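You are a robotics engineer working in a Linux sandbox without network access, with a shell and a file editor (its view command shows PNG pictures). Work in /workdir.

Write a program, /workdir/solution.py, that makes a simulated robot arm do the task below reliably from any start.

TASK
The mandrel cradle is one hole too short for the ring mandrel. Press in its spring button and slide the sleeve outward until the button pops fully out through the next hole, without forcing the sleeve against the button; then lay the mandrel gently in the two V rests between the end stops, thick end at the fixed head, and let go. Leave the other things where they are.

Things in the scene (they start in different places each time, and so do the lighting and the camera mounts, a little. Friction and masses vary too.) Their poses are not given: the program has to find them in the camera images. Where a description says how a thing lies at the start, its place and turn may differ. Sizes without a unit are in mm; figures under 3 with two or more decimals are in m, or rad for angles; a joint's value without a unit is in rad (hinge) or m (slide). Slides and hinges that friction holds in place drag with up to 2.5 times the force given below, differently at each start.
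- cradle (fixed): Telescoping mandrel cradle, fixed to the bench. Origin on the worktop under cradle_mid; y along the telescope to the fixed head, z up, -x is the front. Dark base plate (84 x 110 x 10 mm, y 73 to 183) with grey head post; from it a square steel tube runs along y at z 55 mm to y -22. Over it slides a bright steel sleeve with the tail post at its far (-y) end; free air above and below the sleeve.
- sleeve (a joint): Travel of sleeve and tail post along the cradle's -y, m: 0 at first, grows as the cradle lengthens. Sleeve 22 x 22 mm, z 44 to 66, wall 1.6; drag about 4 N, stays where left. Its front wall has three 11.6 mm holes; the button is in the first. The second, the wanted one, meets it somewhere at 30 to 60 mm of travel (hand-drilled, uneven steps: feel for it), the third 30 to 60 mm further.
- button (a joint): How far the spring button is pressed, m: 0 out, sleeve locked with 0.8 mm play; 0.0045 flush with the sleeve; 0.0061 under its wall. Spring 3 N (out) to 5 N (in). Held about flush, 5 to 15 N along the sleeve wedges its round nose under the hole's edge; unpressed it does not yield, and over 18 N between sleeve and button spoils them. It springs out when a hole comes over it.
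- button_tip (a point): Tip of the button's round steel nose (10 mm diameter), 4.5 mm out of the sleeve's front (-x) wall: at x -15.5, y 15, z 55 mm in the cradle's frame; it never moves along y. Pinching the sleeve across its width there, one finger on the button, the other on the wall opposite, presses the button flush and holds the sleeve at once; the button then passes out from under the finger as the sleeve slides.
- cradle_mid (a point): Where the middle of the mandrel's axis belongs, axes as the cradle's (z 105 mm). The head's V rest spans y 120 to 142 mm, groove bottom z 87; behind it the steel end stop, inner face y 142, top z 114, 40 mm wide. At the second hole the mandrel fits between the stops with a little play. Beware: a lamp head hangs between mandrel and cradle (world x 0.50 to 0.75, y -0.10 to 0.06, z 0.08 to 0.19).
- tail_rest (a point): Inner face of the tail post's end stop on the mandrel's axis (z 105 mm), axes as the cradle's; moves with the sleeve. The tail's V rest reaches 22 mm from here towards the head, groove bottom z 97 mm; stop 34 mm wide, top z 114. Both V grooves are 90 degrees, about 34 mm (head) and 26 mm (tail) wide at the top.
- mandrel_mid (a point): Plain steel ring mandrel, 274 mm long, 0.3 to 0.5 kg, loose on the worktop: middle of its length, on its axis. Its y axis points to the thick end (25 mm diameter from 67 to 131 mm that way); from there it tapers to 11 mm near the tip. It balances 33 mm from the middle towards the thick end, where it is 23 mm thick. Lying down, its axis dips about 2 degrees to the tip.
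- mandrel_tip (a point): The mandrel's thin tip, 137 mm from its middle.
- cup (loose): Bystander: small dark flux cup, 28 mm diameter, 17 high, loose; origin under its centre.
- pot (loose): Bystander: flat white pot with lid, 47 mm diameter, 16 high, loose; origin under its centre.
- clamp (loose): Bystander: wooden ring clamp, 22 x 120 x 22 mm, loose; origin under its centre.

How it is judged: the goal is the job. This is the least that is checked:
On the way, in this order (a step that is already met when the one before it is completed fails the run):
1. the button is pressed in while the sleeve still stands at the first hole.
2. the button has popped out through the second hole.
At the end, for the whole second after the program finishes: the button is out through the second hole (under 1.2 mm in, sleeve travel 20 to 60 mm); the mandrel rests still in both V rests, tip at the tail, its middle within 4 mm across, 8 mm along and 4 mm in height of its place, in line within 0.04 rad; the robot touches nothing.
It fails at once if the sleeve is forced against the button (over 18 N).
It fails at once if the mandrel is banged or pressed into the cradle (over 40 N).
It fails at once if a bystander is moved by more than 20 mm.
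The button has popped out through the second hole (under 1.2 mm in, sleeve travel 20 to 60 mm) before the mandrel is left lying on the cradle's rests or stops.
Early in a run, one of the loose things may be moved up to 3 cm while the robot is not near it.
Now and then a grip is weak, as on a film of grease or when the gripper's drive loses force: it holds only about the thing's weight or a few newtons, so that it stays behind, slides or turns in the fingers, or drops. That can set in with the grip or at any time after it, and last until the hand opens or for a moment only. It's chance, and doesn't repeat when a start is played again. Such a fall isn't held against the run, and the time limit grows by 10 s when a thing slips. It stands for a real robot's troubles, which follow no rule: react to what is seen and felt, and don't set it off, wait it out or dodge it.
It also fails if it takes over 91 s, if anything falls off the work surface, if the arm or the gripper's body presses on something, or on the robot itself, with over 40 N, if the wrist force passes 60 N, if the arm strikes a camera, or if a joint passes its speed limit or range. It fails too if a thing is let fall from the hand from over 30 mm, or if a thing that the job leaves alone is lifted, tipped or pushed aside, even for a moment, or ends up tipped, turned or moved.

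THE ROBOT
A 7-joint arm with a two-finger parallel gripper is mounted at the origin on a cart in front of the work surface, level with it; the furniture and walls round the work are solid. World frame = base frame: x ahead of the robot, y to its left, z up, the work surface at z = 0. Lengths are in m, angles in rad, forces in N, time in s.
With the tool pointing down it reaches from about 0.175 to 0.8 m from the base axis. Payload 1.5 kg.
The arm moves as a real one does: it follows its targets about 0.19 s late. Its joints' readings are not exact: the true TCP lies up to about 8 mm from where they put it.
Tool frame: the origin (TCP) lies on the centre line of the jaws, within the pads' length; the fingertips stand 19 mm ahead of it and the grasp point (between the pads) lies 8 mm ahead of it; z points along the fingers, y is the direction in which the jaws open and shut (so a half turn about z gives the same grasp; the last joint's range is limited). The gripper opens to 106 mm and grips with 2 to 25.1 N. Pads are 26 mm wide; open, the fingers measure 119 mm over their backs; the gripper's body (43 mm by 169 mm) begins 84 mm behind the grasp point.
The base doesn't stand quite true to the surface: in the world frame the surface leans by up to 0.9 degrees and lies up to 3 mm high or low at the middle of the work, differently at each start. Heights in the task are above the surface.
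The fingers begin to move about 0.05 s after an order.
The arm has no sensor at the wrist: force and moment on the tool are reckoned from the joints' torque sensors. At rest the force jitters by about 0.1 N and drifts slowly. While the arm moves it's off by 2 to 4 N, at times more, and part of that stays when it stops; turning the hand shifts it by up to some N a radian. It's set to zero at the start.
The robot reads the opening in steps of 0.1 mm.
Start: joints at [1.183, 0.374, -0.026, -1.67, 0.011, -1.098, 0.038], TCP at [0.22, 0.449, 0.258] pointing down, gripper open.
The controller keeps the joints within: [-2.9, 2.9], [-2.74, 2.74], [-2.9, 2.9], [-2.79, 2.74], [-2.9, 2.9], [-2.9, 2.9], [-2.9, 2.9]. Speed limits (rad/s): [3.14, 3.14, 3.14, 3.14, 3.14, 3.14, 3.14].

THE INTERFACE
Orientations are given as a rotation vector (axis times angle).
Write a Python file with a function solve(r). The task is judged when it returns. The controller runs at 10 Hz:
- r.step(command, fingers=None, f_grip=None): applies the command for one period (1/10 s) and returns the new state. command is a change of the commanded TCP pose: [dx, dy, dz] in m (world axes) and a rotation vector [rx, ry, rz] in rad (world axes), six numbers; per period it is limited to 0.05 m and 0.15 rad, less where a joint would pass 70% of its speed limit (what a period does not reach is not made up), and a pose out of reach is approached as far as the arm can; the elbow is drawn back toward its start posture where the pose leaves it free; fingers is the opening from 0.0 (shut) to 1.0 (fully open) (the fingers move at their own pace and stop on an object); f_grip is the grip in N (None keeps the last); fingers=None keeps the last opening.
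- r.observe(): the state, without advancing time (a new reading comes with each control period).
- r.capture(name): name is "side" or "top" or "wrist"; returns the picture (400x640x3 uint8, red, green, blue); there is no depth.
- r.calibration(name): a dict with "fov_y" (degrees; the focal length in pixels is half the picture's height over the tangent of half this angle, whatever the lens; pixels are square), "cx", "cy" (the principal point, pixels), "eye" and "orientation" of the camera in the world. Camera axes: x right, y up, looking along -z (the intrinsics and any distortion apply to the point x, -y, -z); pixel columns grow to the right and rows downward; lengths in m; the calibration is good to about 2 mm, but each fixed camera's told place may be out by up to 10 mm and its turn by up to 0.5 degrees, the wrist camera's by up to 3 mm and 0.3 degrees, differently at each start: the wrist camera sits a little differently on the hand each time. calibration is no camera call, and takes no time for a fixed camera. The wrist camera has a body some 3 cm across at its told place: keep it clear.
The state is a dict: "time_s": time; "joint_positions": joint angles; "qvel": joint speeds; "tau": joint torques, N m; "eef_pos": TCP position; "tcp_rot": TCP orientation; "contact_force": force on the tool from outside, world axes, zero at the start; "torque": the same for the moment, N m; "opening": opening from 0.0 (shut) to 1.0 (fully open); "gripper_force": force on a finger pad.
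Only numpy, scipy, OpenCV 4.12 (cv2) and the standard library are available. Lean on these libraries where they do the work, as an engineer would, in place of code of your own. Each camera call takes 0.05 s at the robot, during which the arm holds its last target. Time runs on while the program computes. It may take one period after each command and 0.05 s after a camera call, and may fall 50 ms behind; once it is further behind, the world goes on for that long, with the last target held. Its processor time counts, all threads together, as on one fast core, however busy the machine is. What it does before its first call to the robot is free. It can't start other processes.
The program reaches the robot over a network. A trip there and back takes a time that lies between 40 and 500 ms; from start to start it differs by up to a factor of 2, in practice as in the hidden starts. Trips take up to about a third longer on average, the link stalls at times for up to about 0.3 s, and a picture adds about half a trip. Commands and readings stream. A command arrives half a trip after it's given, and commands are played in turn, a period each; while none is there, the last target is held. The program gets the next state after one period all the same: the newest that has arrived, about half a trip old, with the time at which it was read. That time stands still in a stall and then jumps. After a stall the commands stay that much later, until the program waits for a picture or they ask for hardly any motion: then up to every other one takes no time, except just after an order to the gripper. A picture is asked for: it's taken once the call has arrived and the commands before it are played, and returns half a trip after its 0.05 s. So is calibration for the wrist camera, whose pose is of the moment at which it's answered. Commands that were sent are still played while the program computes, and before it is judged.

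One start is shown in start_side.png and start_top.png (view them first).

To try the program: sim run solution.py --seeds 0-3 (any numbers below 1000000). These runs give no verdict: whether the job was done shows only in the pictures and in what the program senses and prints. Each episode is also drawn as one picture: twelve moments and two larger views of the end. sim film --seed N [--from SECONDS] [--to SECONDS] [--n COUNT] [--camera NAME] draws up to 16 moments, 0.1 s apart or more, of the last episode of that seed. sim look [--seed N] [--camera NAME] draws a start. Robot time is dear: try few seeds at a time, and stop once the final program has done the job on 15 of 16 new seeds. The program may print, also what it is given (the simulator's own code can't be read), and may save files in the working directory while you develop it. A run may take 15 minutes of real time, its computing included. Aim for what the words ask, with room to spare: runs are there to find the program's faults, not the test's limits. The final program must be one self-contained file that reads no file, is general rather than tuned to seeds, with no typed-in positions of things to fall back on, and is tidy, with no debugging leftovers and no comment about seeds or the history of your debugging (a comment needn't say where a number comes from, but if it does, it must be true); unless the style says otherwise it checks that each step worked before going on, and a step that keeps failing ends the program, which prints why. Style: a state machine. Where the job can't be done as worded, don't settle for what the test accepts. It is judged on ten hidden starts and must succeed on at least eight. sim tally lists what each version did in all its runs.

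```bash
cd /workdir; ls -la; sim --help; nproc; python3 -c "import numpy, scipy, cv2; print(numpy.__version__, scipy.__version__, cv2.__version__)"
```

View /workdir/start_side.png

View /workdir/start_top.png

```text
total 700
drwxr-xr-x  3 agent agent   4096 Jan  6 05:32 .
drwxr-xr-x 23 root  root    4096 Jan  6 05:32 ..
drwxr-xr-x  2 agent agent   4096 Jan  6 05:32 pics
-rw-r--r--  1 agent agent 315590 Jan  1  1970 start_side.png
-rw-r--r--  1 agent agent 384130 Jan  1  1970 start_top.png
usage: sim [-h] {run,look,film,tally} ...

positional arguments:
  {run,look,film,tally}

options:
  -h, --help            show this help message and exit
4
2.3.5 1.16.1 4.12.0
```

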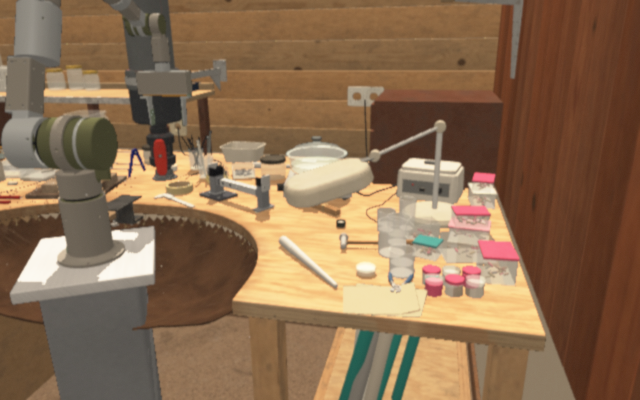

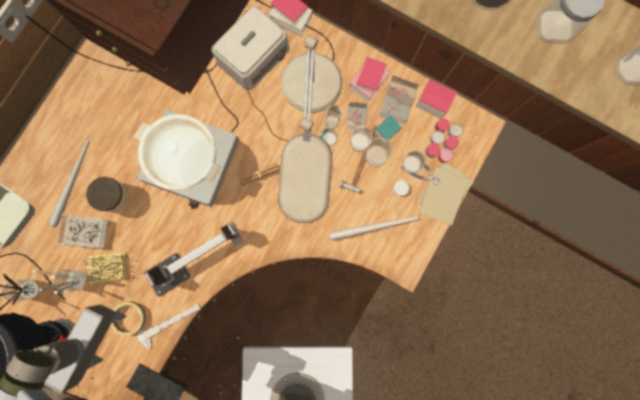

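```bash
cd /workdir; sim run --help; sim look --help; sim film --help; sim tally --help; ls pics; for s in 1 2 3; do sim look --seed $s; done
```

```text
usage: sim run [-h] [--seeds SEEDS] [--film] program

positional arguments:
  program

options:
  -h, --help     show this help message and exit
  --seeds SEEDS
  --film
usage: sim look [-h] [--seed SEED] [--camera CAMERA]

options:
  -h, --help       show this help message and exit
  --seed SEED
  --camera CAMERA
usage: sim film [-h] [--seed SEED] [--from START] [--to STOP] [--n N]
                [--camera CAMERA]

options:
  -h, --help       show this help message and exit
  --seed SEED
  --from START
  --to STOP
  --n N
  --camera CAMERA
usage: sim tally [-h] [program]

positional arguments:
  program

options:
  -h, --help  show this help message and exit
picture: /workdir/pics/look_1.png
picture: /workdir/pics/look_2.png
picture: /workdir/pics/look_3.png
```

View /workdir/pics/look_1.png

View /workdir/pics/look_2.png

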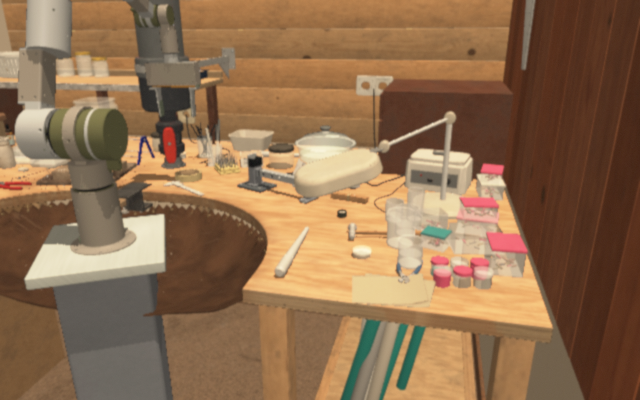

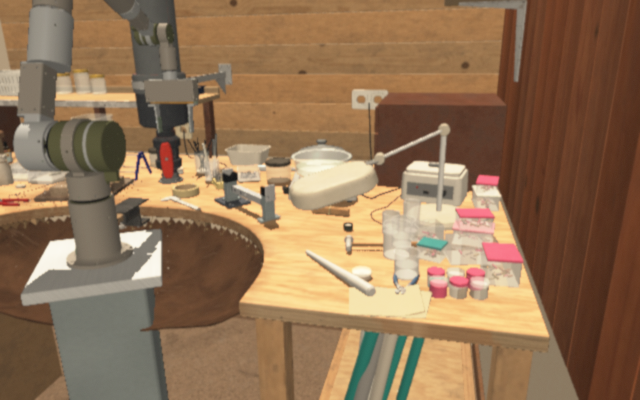

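```bash
cd /workdir; for s in 1 2 3 4 5 6 7 8 9 10 11 12; do sim look --seed $s --camera top; done; sim look --seed 1 --camera wrist; ls pics
```

```text
picture: /workdir/pics/look_4.png
picture: /workdir/pics/look_5.png
picture: /workdir/pics/look_6.png
picture: /workdir/pics/look_7.png
picture: /workdir/pics/look_8.png
picture: /workdir/pics/look_9.png
picture: /workdir/pics/look_10.png
picture: /workdir/pics/look_11.png
picture: /workdir/pics/look_12.png
picture: /workdir/pics/look_13.png
picture: /workdir/pics/look_14.png
picture: /workdir/pics/look_15.png
picture: /workdir/pics/look_16.png
look_1.png
look_10.png
look_11.png
look_12.png
look_13.png
look_14.png
look_15.png
look_16.png
look_2.png
look_3.png
look_4.png
look_5.png
look_6.png
look_7.png
look_8.png
look_9.png
```

```bash
cd /workdir; python3 -c "
import cv2,numpy as np
ims=[cv2.imread(f'pics/look_{i}.png') for i in range(4,16)]
print(ims[0].shape)
ims=[cv2.resize(i[100:360,100:500],None,fx=1.3,fy=1.3) for i in ims]
cv2.imwrite('m.png',np.vstack([np.hstack(ims[i*3:i*3+3]) for i in range(4)]))"
```

View /workdir/m.png

View /workdir/pics/look_16.png

```text
(400, 640, 3)
```

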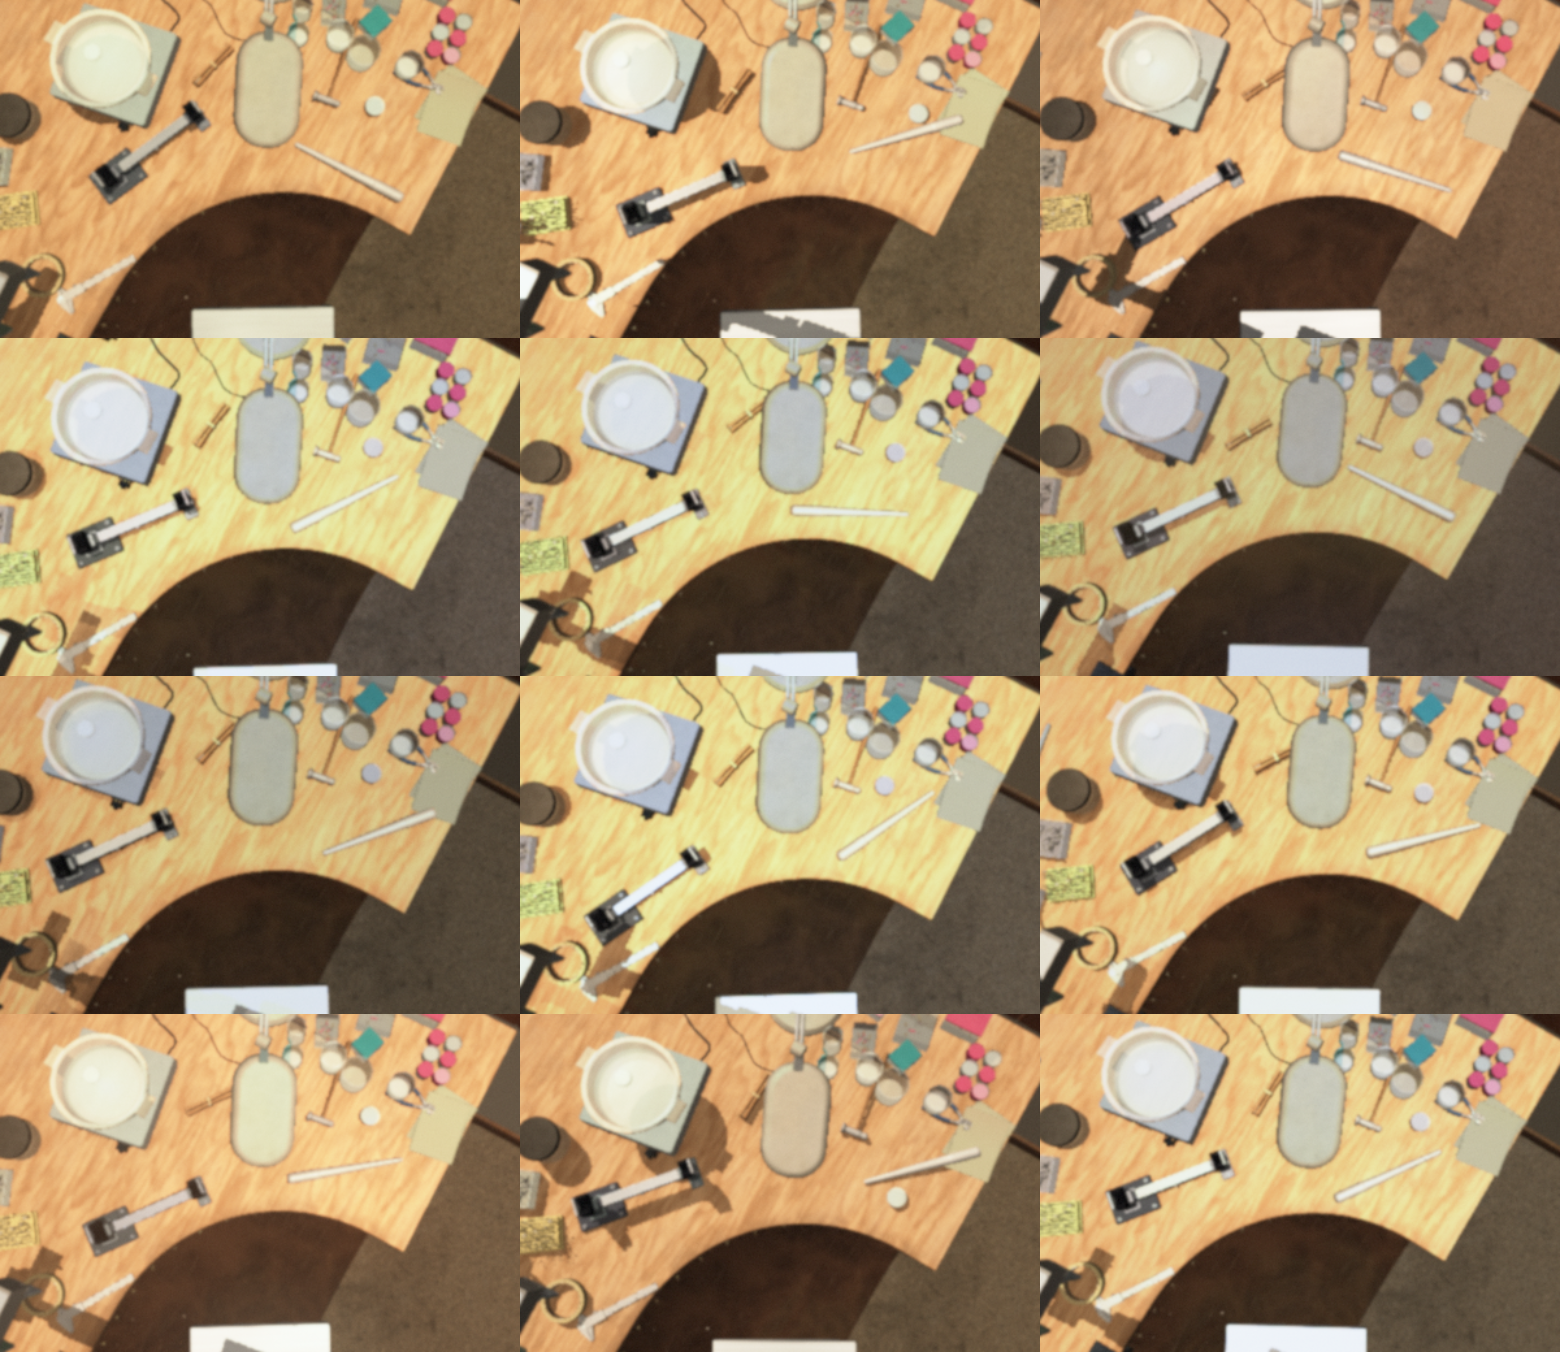

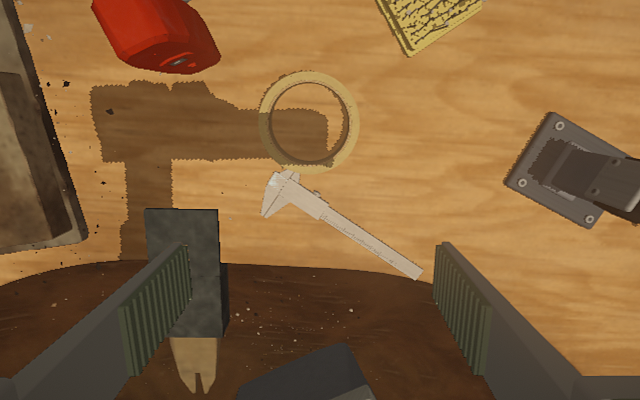

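```bash
cd /workdir; mkdir -p d; cat > p0.py <<'E'
import numpy as np, pickle
def solve(r):
    print(r.observe())
    out={}
    for n in ("top","side","wrist"):
        c=r.calibration(n); print(n,c)
        out[n]=(r.capture(n),c)
    print(r.observe())
    pickle.dump(out,open('/workdir/d/p0.pkl','wb'))
E
sim run p0.py --seeds 1
```

```text
seed 1: ran (2.17 s)
  peaks (forces smoothed over 0.04 s; joint_speed as a share of its limit): {'wrist_N': 0.07, 'joint_speed': 0.0}
  printed:
    {'time_s': 0.0, 'joint_positions': array([ 1.18353887,  0.37382547, -0.0250662 , -1.67681784,  0.01283473,
           -1.09843489,  0.03779964]), 'qvel': array([-0.00332228, -0.00029881, -0.00083639,  0.00069125, -0.00079865,
            0.00052824,  0.00087813]), 'tau': array([ -0.34222077, -25.63172049,  -1.77287888,   9.33018232,
            -0.65470814,   0.07752735,   0.03888287]), 'eef_pos': array([0.21720726, 0.44665485, 0.25497903]), 'tcp_rot': array([ 2.66270265,  1.66287378, -0.01152604]), 'contact_force': array([0., 0., 0.]), 'torque': array([ 0.00461565, -0.01056038,  0.0031244 ]), 'gripper_force': 0.0, 'opening': 0.9996980562370258}
    top {'fov_y': 46.50246404483031, 'cx': 323.14159449876894, 'cy': 206.80866628415532, 'eye': array([ 0.41726727, -0.05056801,  1.39046058]), 'orientation': array([ 0.0572411 , -0.06366391, -1.588877  ])}
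    side {'fov_y': 44.1246565569909, 'cx': 310.6105087029033, 'cy': 201.98018445612576, 'eye': array([ 0.21363221, -1.26047749,  0.52925279]), 'orientation': array([ 1.20687622, -0.14769711, -0.25680601])}
    wrist {'fov_y': 55.59269674419768, 'cx': 327.0134735537895, 'cy': 201.28812877234165, 'eye': array([0.25308731, 0.50815885, 0.38849662]), 'orientation': array([-0.26657569,  0.06411554, -0.45050255])}
    {'time_s': 0.7833, 'joint_positions': array([ 1.18356622,  0.37380755, -0.0250421 , -1.67683008,  0.01285698,
           -1.09844549,  0.0377985 ]), 'qvel': array([ 1.47291515e-03,  4.41525073e-04,  8.40327486e-04,  4.46878095e-04,
            8.01047212e-04, -5.29575586e-05, -6.90490161e-04]), 'tau': array([-4.46252038e-01, -2.59256395e+01, -1.99643823e+00,  9.27209796e+00,
           -7.65689124e-01, -1.74534816e-02,  1.82410921e-02]), 'eef_pos': array([0.21717676, 0.44666212, 0.25498187]), 'tcp_rot': array([ 2.66268648,  1.66293894, -0.01155834]), 'contact_force': array([-0.18340802,  0.44708694, -0.35045419]), 'torque': array([-8.89232407e-05,  1.99882520e-02,  3.52595136e-02]), 'gripper_force': 0.0, 'opening': 0.9996980562370258}
1 run
```

```bash
cd /workdir; cat > u.py <<'E'
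import numpy as np, pickle, cv2
from scipy.spatial.transform import Rotation as Rot
def ray(c,u,v):
    f=200/np.tan(np.radians(c['fov_y'])/2)
    return Rot.from_rotvec(c['orientation']).apply([(u-c['cx'])/f,-(v-c['cy'])/f,-1])
def hit(c,u,v,z):
    d=ray(c,u,v); return c['eye']+d*(z-c['eye'][2])/d[2]
E
python3 -c "
from u import *
o=pickle.load(open('d/p0.pkl','rb'))
im,c=o['top']
cv2.imwrite('m.png',cv2.resize(im[120:320,130:450,::-1],None,fx=4,fy=4,interpolation=cv2.INTER_CUBIC))
for u,v,z in [(184,237,.11),(249,187,.11),(329,212,0.01),(408,252,.01),(180,180,.12),(300,248,0),(415,281,0)]: print(hit(c,u,v,z))
"
```

View /workdir/m.png

```text
[0.43985976 0.32638301 0.11      ]
[0.57452433 0.14729981 0.11      ]
[ 0.50760278 -0.07432763  0.01      ]
[ 0.38481429 -0.30530435  0.01      ]
[0.5961797  0.33501426 0.12      ]
[0.40257227 0.01392004 0.        ]
[ 0.29871906 -0.32506327  0.        ]
```

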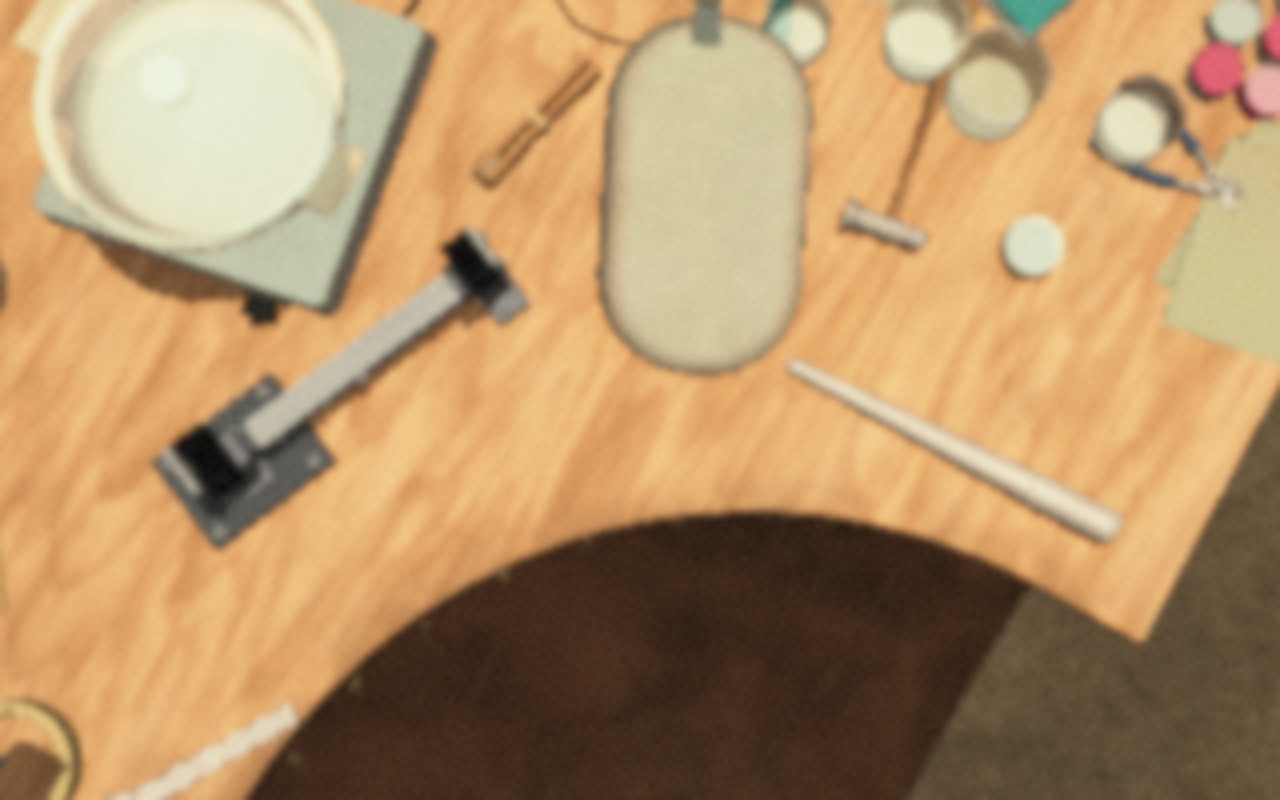

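```bash
cd /workdir; cat > p1.py <<'E'
import numpy as np, pickle
from scipy.spatial.transform import Rotation as Rot
def down(yaw): return Rot.from_euler('z',yaw)*Rot.from_euler('x',np.pi)
def solve(r):
    s=r.observe(); st=dict(p=s['eef_pos'].copy(),R=Rot.from_rotvec(s['tcp_rot']))
    log=[];out=[]
    def go(p,R,v=0.25,w=1.0):
        dp=np.array(p)-st['p']; dr=(R*st['R'].inv()).as_rotvec()
        n=int(max(np.linalg.norm(dp)/v,np.linalg.norm(dr)/w,0.3)*15)+1
        k=np.diff((1-np.cos(np.linspace(0,np.pi,n+1)))/2)
        for a in k: log.append(r.step(np.r_[dp*a,dr*a]))
        st['p']=np.array(p); st['R']=R
        for i in range(6): log.append(r.step(np.zeros(6)))
    def snap():
        im=r.capture('wrist'); c=r.calibration('wrist'); s=r.step(np.zeros(6)); log.append(s)
        out.append((im,c,s)); print(round(s['time_s'],2),np.round((s['eef_pos']-st['p'])*1e3,2),np.round((Rot.from_rotvec(s['tcp_rot'])*st['R'].inv()).as_rotvec(),4),np.round(s['joint_positions'],2),np.round(s['contact_force'],1))
    snap()
    yaw=np.radians(37); C=Rot.from_euler('z',yaw); o=np.array([.5187,.2217,0])
    W=lambda *p:o+C.apply(p)
    D=down(yaw+np.pi/2)
    go(W(0,.04,.27),D); snap()
    go(W(0,.06,.17),D); snap()
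    go(W(-.10,.05,.16),D); snap()
    go(W(-.07,.06,.15),Rot.from_rotvec(C.apply([0,-.5,0]))*D); snap()
    go(W(-.07,-.06,.15),Rot.from_rotvec(C.apply([0,-.5,0]))*D); snap()
    go(W(-.06,.02,.22),down(yaw)); snap()
    go(W(-.09,.02,.16),Rot.from_rotvec(C.apply([0,-.6,0]))*down(yaw)); snap()
    go(W(-.06,.02,.25),down(yaw)); 
    go([.44,-.19,.25],down(np.radians(-28))); snap()
    go([.44,-.19,.17],down(np.radians(-28))); snap()
    go([.42,-.22,.14],down(np.radians(-118))); snap()
    pickle.dump((out,log),open('/workdir/d/p1.pkl','wb'))
E
sim run p1.py --seeds 1; python3 -c "
from u import *
out,log=pickle.load(open('d/p1.pkl','rb'))
for im,c,s in out:
    R=Rot.from_rotvec(s['tcp_rot']); print(np.round(R.inv().apply(c['eye']-s['eef_pos'])*1e3,2),np.round((R.inv()*Rot.from_rotvec(c['orientation'])).as_rotvec(),4))
ims=[o[0][:,:,::-1] for o in out[1:]]
cv2.imwrite('m.png',np.vstack([np.hstack(ims[i*2:i*2+2]) for i in range(5)]))
"
```

View /workdir/m.png

```text
seed 1: ran (28.53 s)
  peaks (forces smoothed over 0.04 s; joint_speed as a share of its limit): {'wrist_N': 0.9, 'joint_speed': 0.61}
  printed:
    0.39 [ 0.01 -0.02  0.01] [-0. -0. -0.] [ 1.18  0.37 -0.03 -1.68  0.01 -1.1   0.04] [ 0.1  0.5 -0.4]
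    3.63 [2.44 2.51 2.54] [ 0.0071  0.0029 -0.0004] [ 0.46  0.45  0.07 -1.49 -0.03 -1.2  -1.67] [ 1.3  4.9 -0.3]
    5.47 [2.33 2.43 2.47] [ 0.007   0.0032 -0.0006] [ 0.52  0.56  0.04 -1.63 -0.02 -0.96 -1.65] [1.7 4.5 2. ]
    7.27 [2.4  2.5  2.76] [ 0.0074  0.0025 -0.0005] [ 0.53  0.42 -0.03 -1.91  0.03 -0.81 -1.73] [3.4 4.5 0.4]
    9.18 [2.31 2.74 2.57] [0.0067 0.0026 0.0037] [ 0.36  0.3   0.15 -2.25  0.34 -0.11 -2.05] [-0.6  2.6  1.6]
    11.08 [2.41 2.57 2.53] [0.0066 0.0026 0.0033] [-0.12  0.33  0.36 -2.16  0.45 -0.23 -2.44] [1.4 4.1 1.6]
    14.68 [2.47 2.49 2.56] [ 0.003  -0.0071 -0.0006] [ 0.68  0.5  -0.31 -1.64  0.17 -1.03 -0.33] [-1.   1.1 -0.4]
    16.84 [2.75 4.27 3.5 ] [-0.0003  0.005   0.0005] [-0.04  0.23  0.38 -2.31  1.08 -0.12 -1.39] [-2.7 -0.3 -0.2]
    21.93 [1.96 5.4  0.12] [-0.0007 -0.0205 -0.0017] [-0.14  0.4  -0.28 -1.69  0.13 -1.05  0.03] [-4.   2.1  0.3]
    23.48 [1.96 5.39 0.1 ] [-0.0008 -0.0205 -0.0017] [-0.21  0.48 -0.19 -1.81  0.12 -0.84  0.03] [-4.3  2.6  1.7]
    27.08 [1.94 5.4  0.08] [-0.0205  0.0008 -0.0017] [-0.18  0.56 -0.32 -1.81  0.21 -0.79  1.46] [-2.7  5.7 -0.9]
seed 1 drawn, picture: /workdir/pics/film_2_1.png
1 run
[  70.04    4.89 -134.04] [2.0814 2.0796 0.2772]
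[  70.02    4.98 -134.04] [2.0813 2.0797 0.2772]
[  70.02    5.   -134.08] [2.0812 2.0797 0.2771]
[  70.03    5.   -134.04] [2.0813 2.0797 0.2771]
[  70.01    4.98 -134.05] [2.0812 2.0797 0.2772]
[  70.07    4.99 -134.04] [2.0813 2.0796 0.2771]
[  70.02    5.05 -134.14] [2.0813 2.0799 0.277 ]
[  69.9     4.91 -134.1 ] [2.0813 2.0794 0.2772]
[  70.04    4.98 -134.12] [2.0814 2.0798 0.2771]
[  70.04    4.99 -134.06] [2.0813 2.0797 0.2771]
[  70.06    4.99 -134.06] [2.0812 2.0798 0.2772]
```

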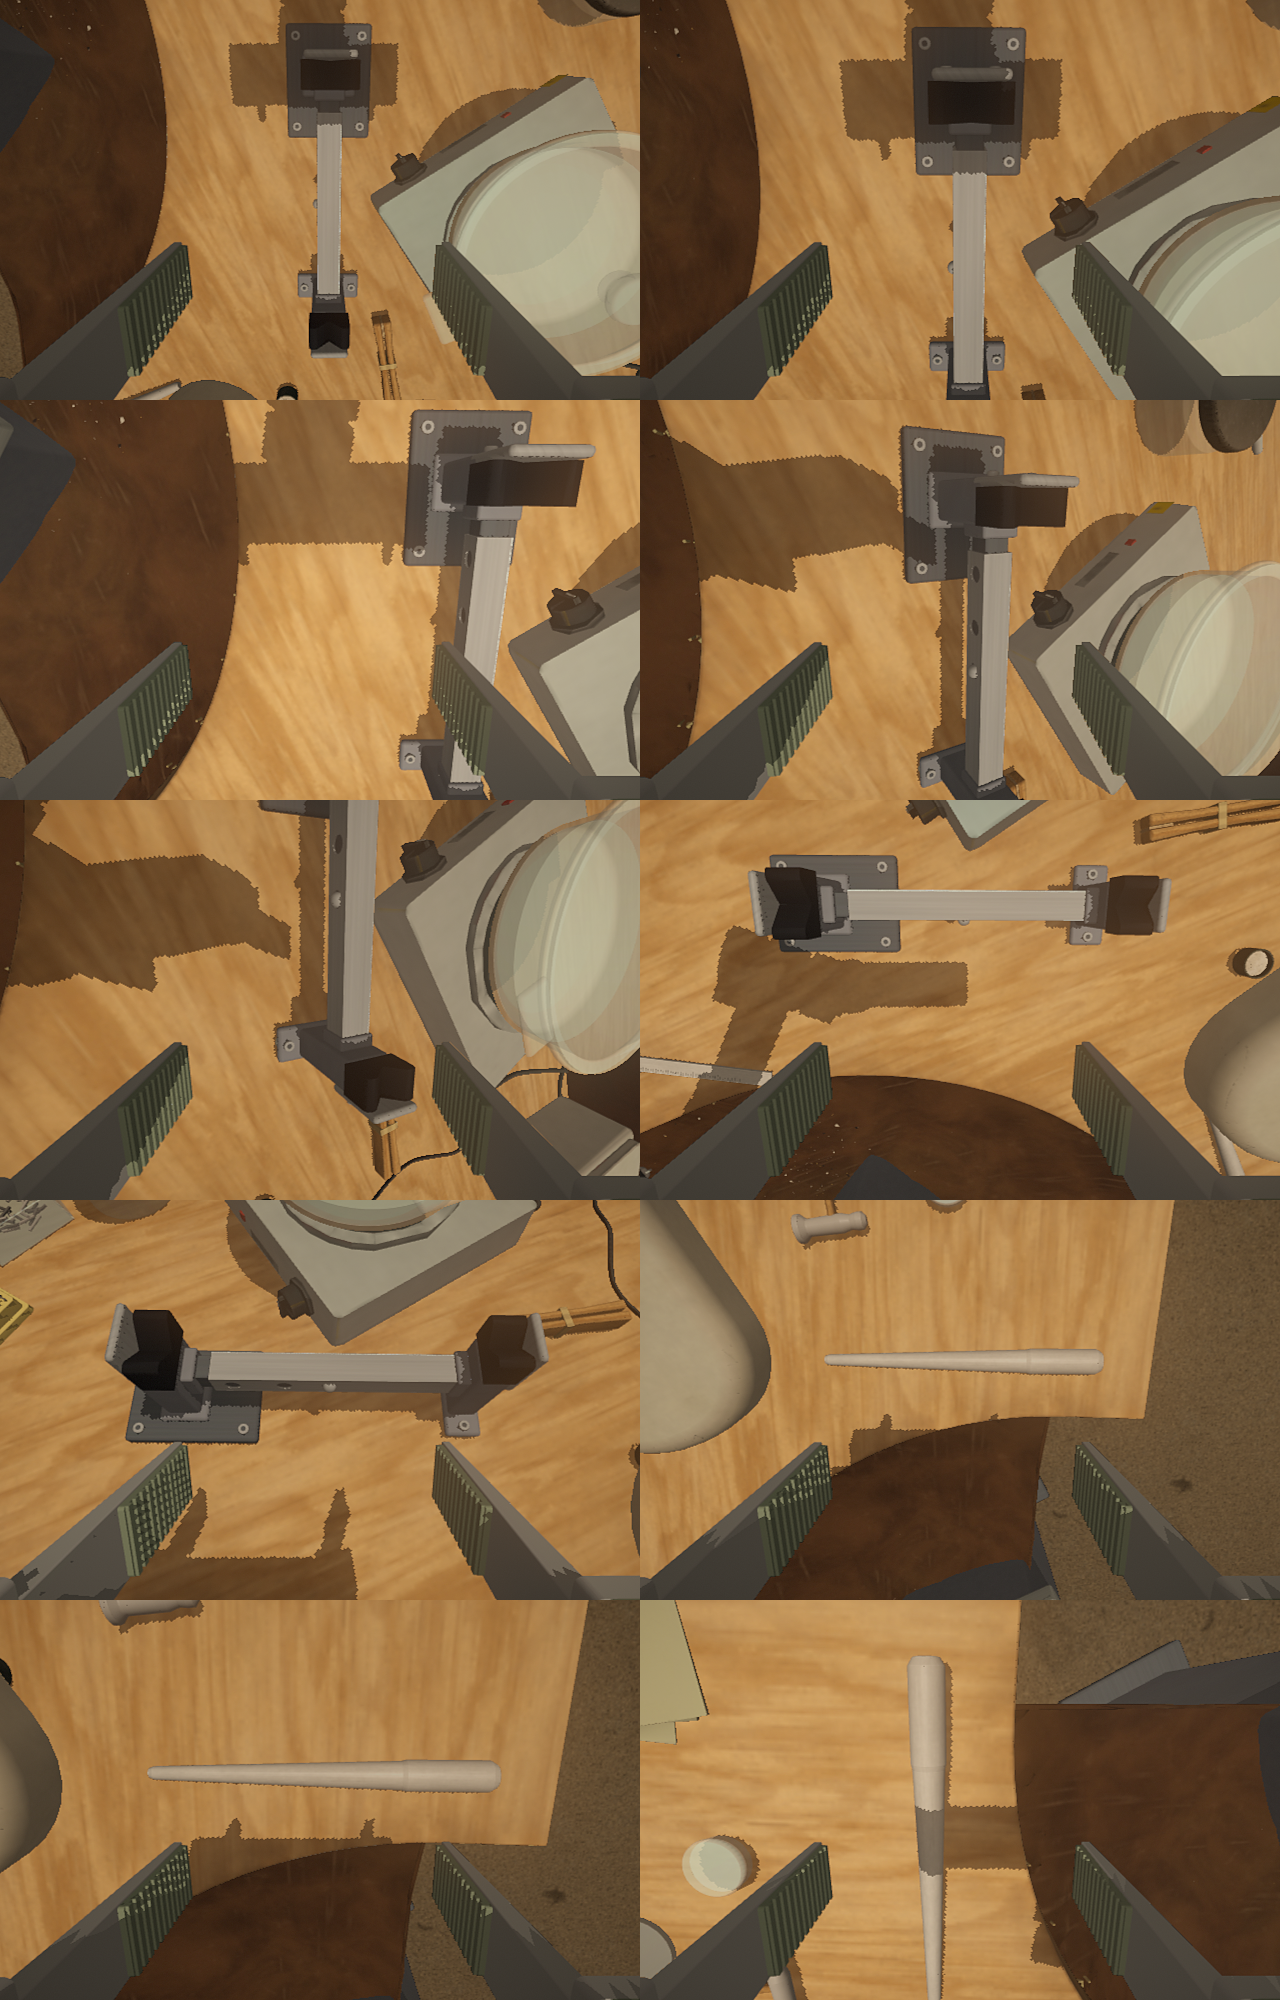

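```bash
cd /workdir; cat > ov.py <<'E'
from u import *
def proj(c,P):
    f=200/np.tan(np.radians(c['fov_y'])/2)
    q=Rot.from_rotvec(c['orientation']).inv().apply(np.atleast_2d(P)-c['eye'])
    return np.c_[c['cx']+f*q[:,0]/-q[:,2],c['cy']-f*q[:,1]/-q[:,2]]
E
python3 -c "
from u import *
out,log=pickle.load(open('d/p1.pkl','rb'))
g=lambda i,x,y,w,h:cv2.resize((255*(out[i][0][y:y+h,x:x+w,::-1]/255.)**.7).astype('uint8'),None,fx=4,fy=4,interpolation=cv2.INTER_CUBIC)
cv2.imwrite('m.png',np.hstack([g(2,260,0,140,400),g(4,240,0,210,400)]))
cv2.imwrite('m2.png',np.vstack([g(6,100,40,450,120),g(7,100,95,450,160)]))
"
```

View /workdir/m.png

View /workdir/m2.png

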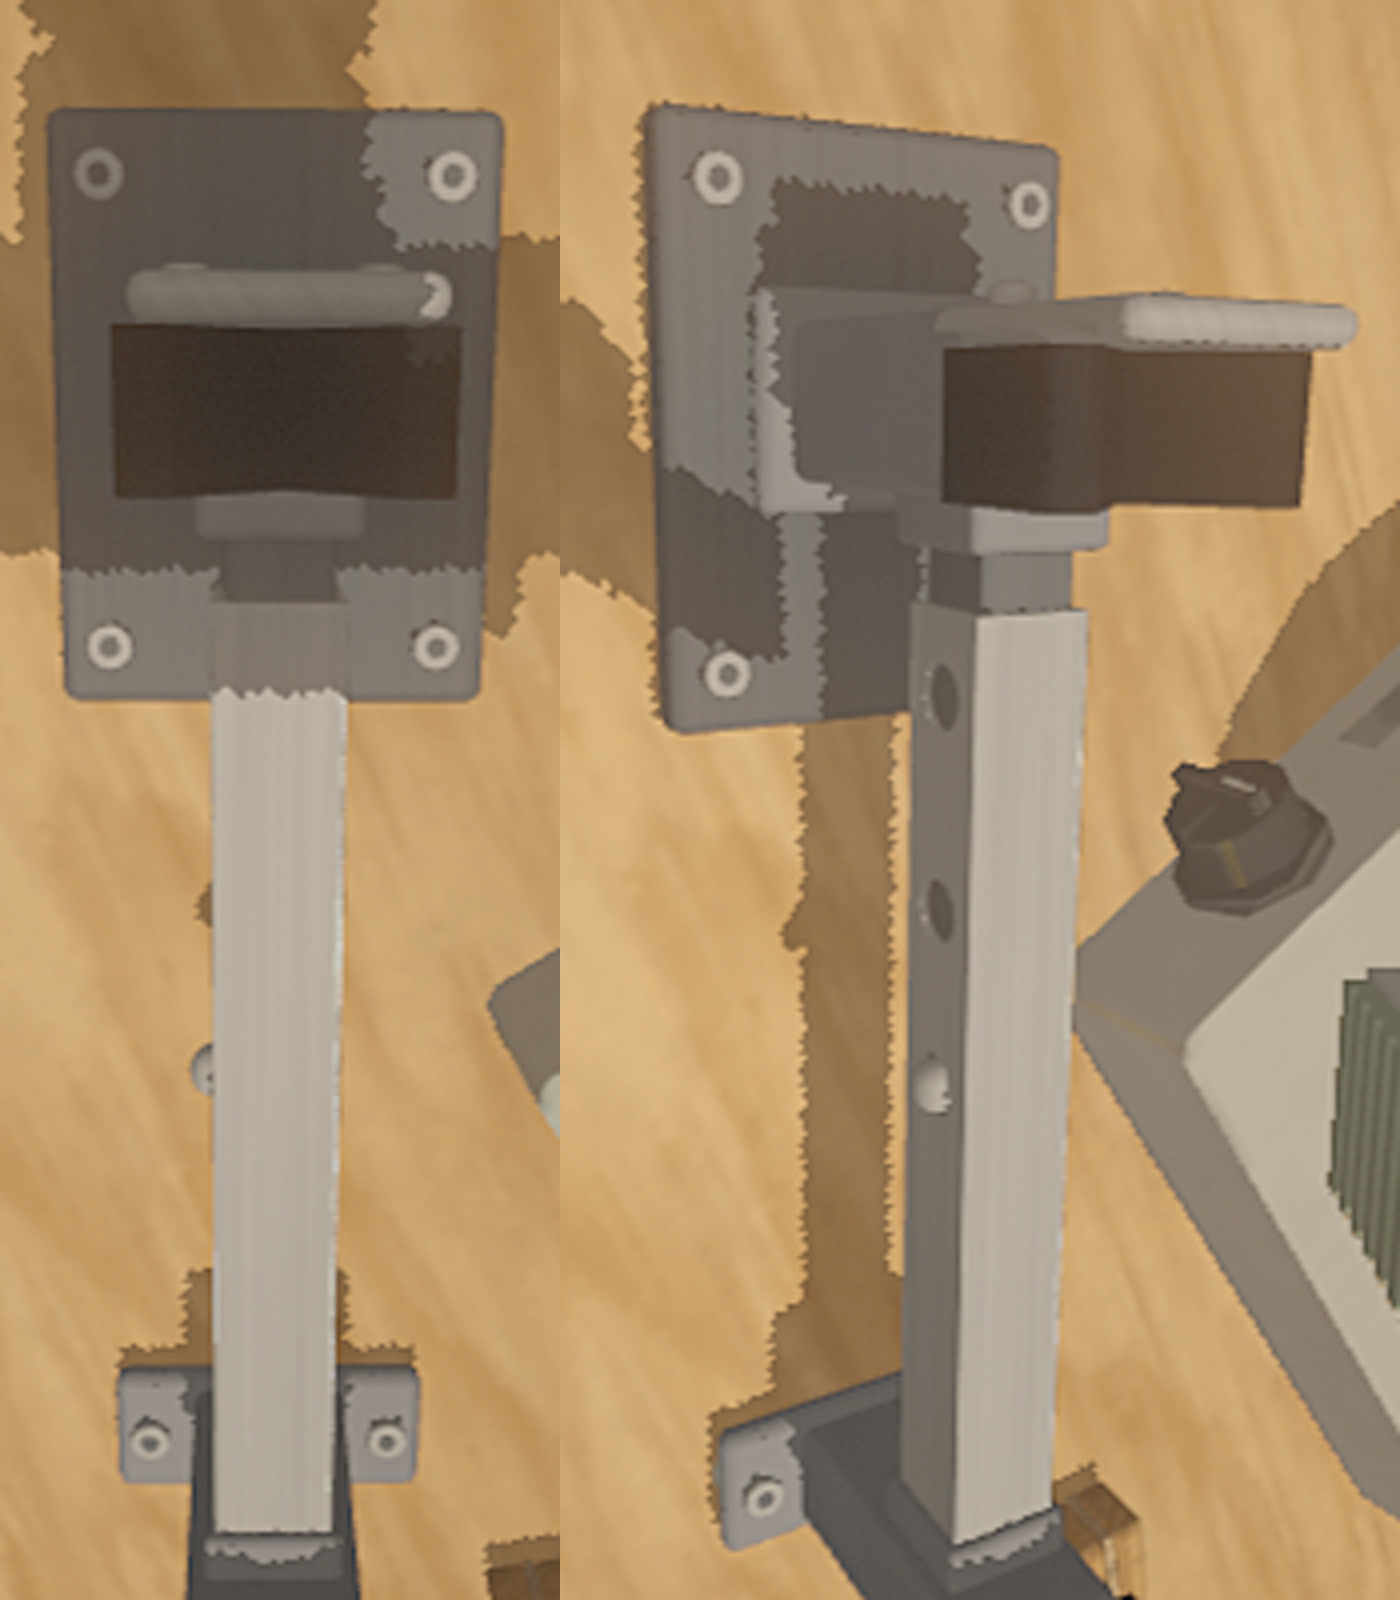

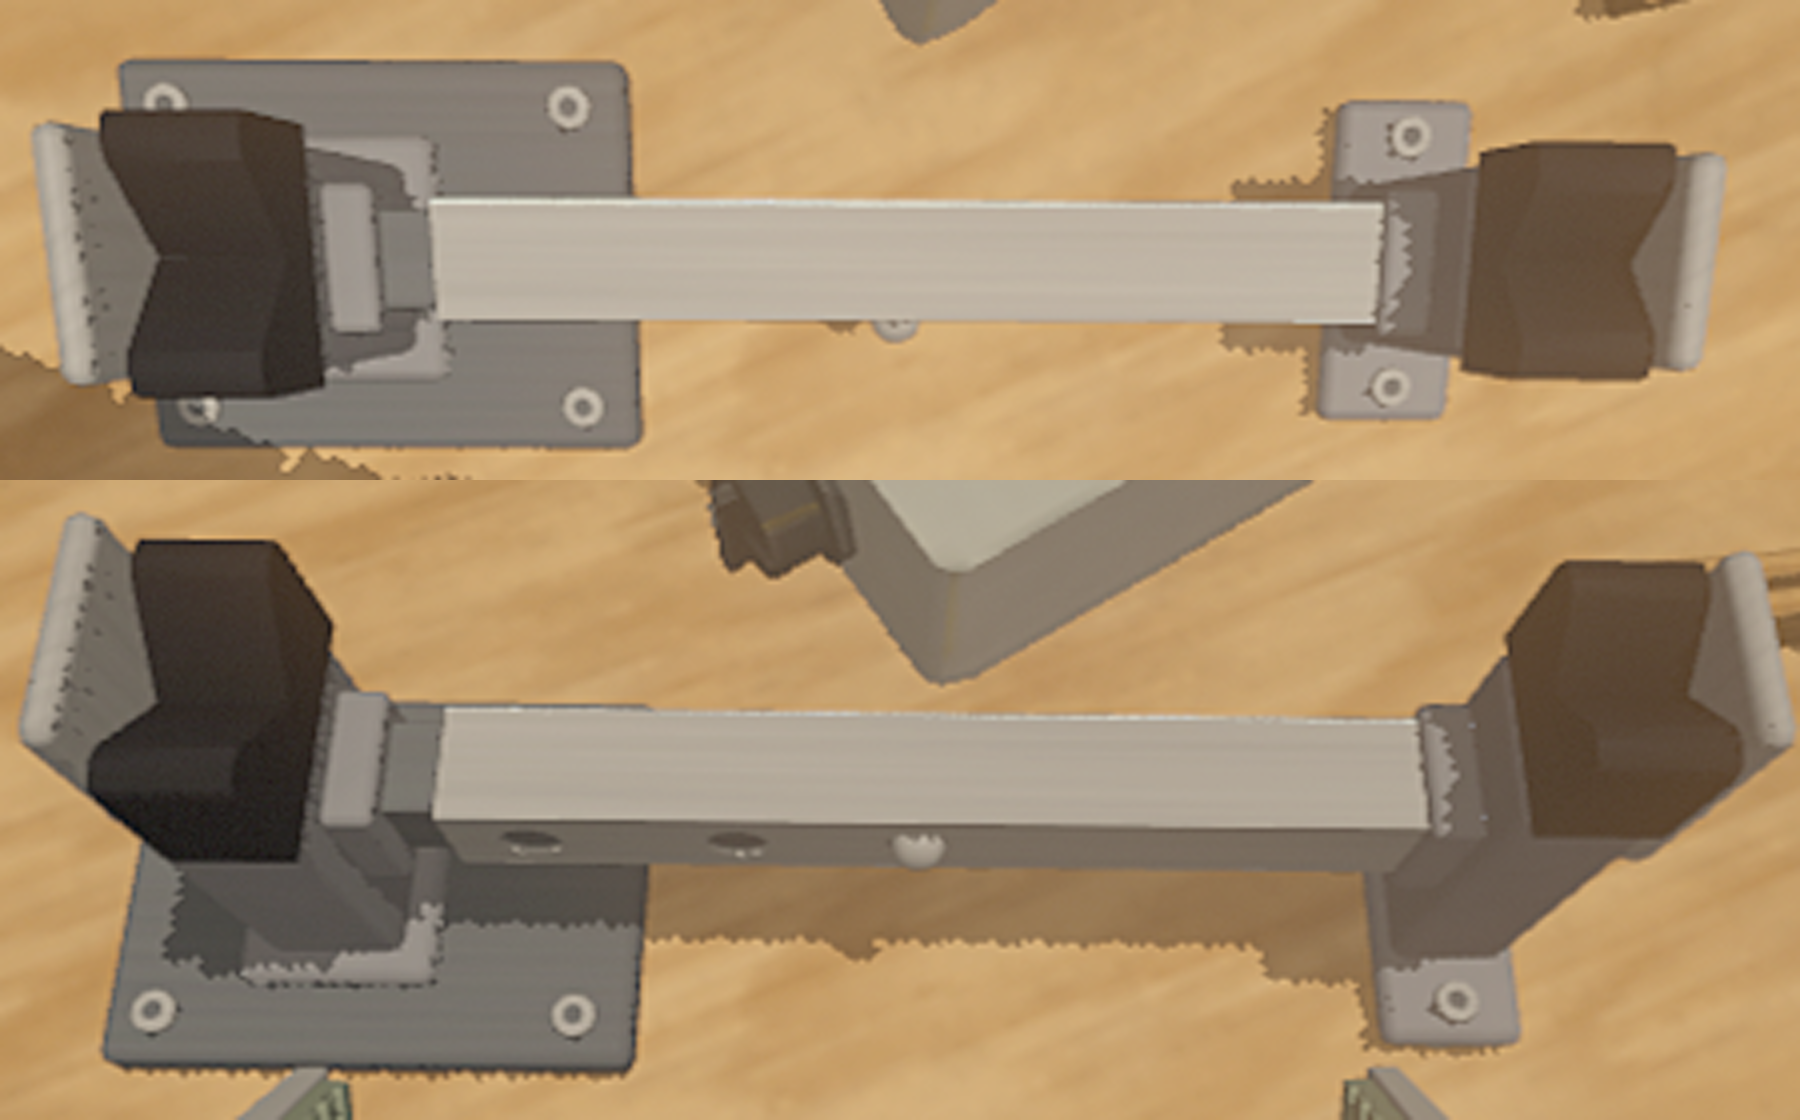

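```bash
cd /workdir; cat > ba.py <<'E'
from ov import *
from scipy.optimize import least_squares
out,log=pickle.load(open('d/p1.pkl','rb'))
obs={2:((260,0,0,0),dict(sBL=(98,173),sBR=(452,175),sFL=(110,647),sFR=(436,647),tL=(150,1442),tR=(387,1441),vFL=(115,497),vFR=(455,499),vBL=(112,325),vBR=(463,327),hL=(211,602),hR=(347,603),eL=(216,1532),eR=(332,1533))),
4:((240,0,560,0),dict(sBL=(718,177),sBR=(1030,204),sFL=(728,674),tL=(765,1498),vFR=(1302,507),hL=(977,616),hR=(1087,612),eL=(953,1544),eR=(1050,1505),o3=(944,696),o2=(939,910))),
6:((100,40,0,0),dict(sFR=(568,106),sFL=(583,407),sBR=(164,103),sBL=(198,407),tR=(1412,135),tL=(1391,386),hR=(430,200),hL=(436,319),eR=(1383,204),eL=(1378,323),vFR=(243,111),vBR=(102,113),wFR=(1535,143),wBR=(1675,145),pR=(1715,155),pL=(1685,368))),
7:((100,95,0,480),dict(sBL=(152,1011),sFL=(573,1014),tL=(1457,1000),hR=(446,709),hL=(434,819),eR=(1418,720),eL=(1427,828),o3=(530,842),o2=(737,843),vFR=(277,541),vBR=(137,541),wFR=(1566,562),wBR=(1705,565),pR=(1745,553),pL=(1782,738)))}
names=dict(sx=32,sy=45,sz=13,tx=22,ty=-95,tz=10,vx=22,vz=104,h=104,e=-75,o2=50,o3=90,wx=17,wy=-85,wz=108,py=-110)
def pts(d):
    g=lambda k:d[k]
    P={}
    for n,s in (('L',-1),('R',1)):
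        P['sB'+n]=(s*g('sx'),128+g('sy'),g('sz'));P['sF'+n]=(s*g('sx'),128-g('sy'),g('sz'))
        P['t'+n]=(s*g('tx'),g('ty'),g('tz'));P['vF'+n]=(s*g('vx'),120,g('vz'));P['vB'+n]=(s*g('vx'),142,g('vz'))
        P['h'+n]=(s*11,g('h'),66);P['e'+n]=(s*11,g('e'),66)
        P['wF'+n]=(s*g('wx'),g('wy'),g('wz'));P['wB'+n]=(s*g('wx'),g('wy')-22,g('wz'));P['p'+n]=(s*16,g('py'),113)
    P['o2']=(-11,g('o2'),55);P['o3']=(-11,g('o3'),55)
    return P
def res(x,k):
    R=Rot.from_rotvec(x[3:6])*Rot.from_euler('z',.645); P=pts(dict(zip(names,x[13:]))); r=[]
    for i,((x0,y0,X,Y),o) in obs.items():
        c=dict(out[i][1]); Rc=Rot.from_rotvec(c['orientation']); c['eye']=c['eye']+Rc.apply(x[6:9]); c['orientation']=(Rc*Rot.from_rotvec(x[9:12])).as_rotvec()
        for n,(u,v) in o.items():
            q=proj(c,R.apply(np.array(P[n])/1e3)+x[:3])[0]; cc=np.array([c['cx'],c['cy']]); q=cc+(q-cc)*(1+k*x[12]*np.sum((q-cc)**2)/380**2)
            r+=list(q-[x0+(u-X)/4-.5,y0+(v-Y)/4-.5])
    return np.r_[r,x[6:9]/.003*.4,x[9:12]/.005*.4]
for k in (0,1):
    s=least_squares(res,np.r_[.5187,.2217,0,np.zeros(10),list(names.values())],args=(k,),x_scale='jac')
    print(np.std(s.fun),np.round(s.x[:13],4),dict(zip(names,np.round(s.x[13:],1).tolist())))
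E
python3 ba.py; for s in $(seq 13 48); do sim look --seed $s --camera top >/dev/null; done; ls pics | wc -l
python3 -c "
import cv2,numpy as np
ims=[cv2.imread(f'pics/look_{i}.png') for i in range(17,53)]
ims=[i[140:310,130:470] for i in ims]
cv2.imwrite('m.png',np.vstack([np.hstack(ims[i*4:i*4+4]) for i in range(9)]))"
```

View /workdir/m.png

```text
0.9117174926259441 [ 5.26700000e-01  2.26200000e-01 -2.10000000e-03  1.22000000e-02
  1.69000000e-02 -2.82000000e-02  2.00000000e-03 -4.00000000e-04
 -3.30000000e-03  3.60000000e-03  8.00000000e-04 -2.48000000e-02
  5.44234314e+04] {'sx': 31.6, 'sy': 42.3, 'sz': 13.4, 'tx': 26.7, 'ty': -95.6, 'tz': 12.3, 'vx': 22.3, 'vz': 101.0, 'h': 101.1, 'e': -73.6, 'o2': 48.1, 'o3': 85.6, 'wx': 18.4, 'wy': -84.9, 'wz': 105.1, 'py': -109.0}
0.9107078931160256 [ 5.268e-01  2.262e-01 -2.100e-03  1.210e-02  1.690e-02 -2.850e-02
  2.000e-03 -4.000e-04 -3.700e-03  3.500e-03  8.000e-04 -2.510e-02
 -6.200e-03] {'sx': 31.6, 'sy': 42.4, 'sz': 13.5, 'tx': 26.7, 'ty': -95.6, 'tz': 12.3, 'vx': 22.3, 'vz': 101.1, 'h': 101.0, 'e': -73.5, 'o2': 48.1, 'o3': 85.6, 'wx': 18.4, 'wy': -85.0, 'wz': 105.1, 'py': -109.1}
53
```

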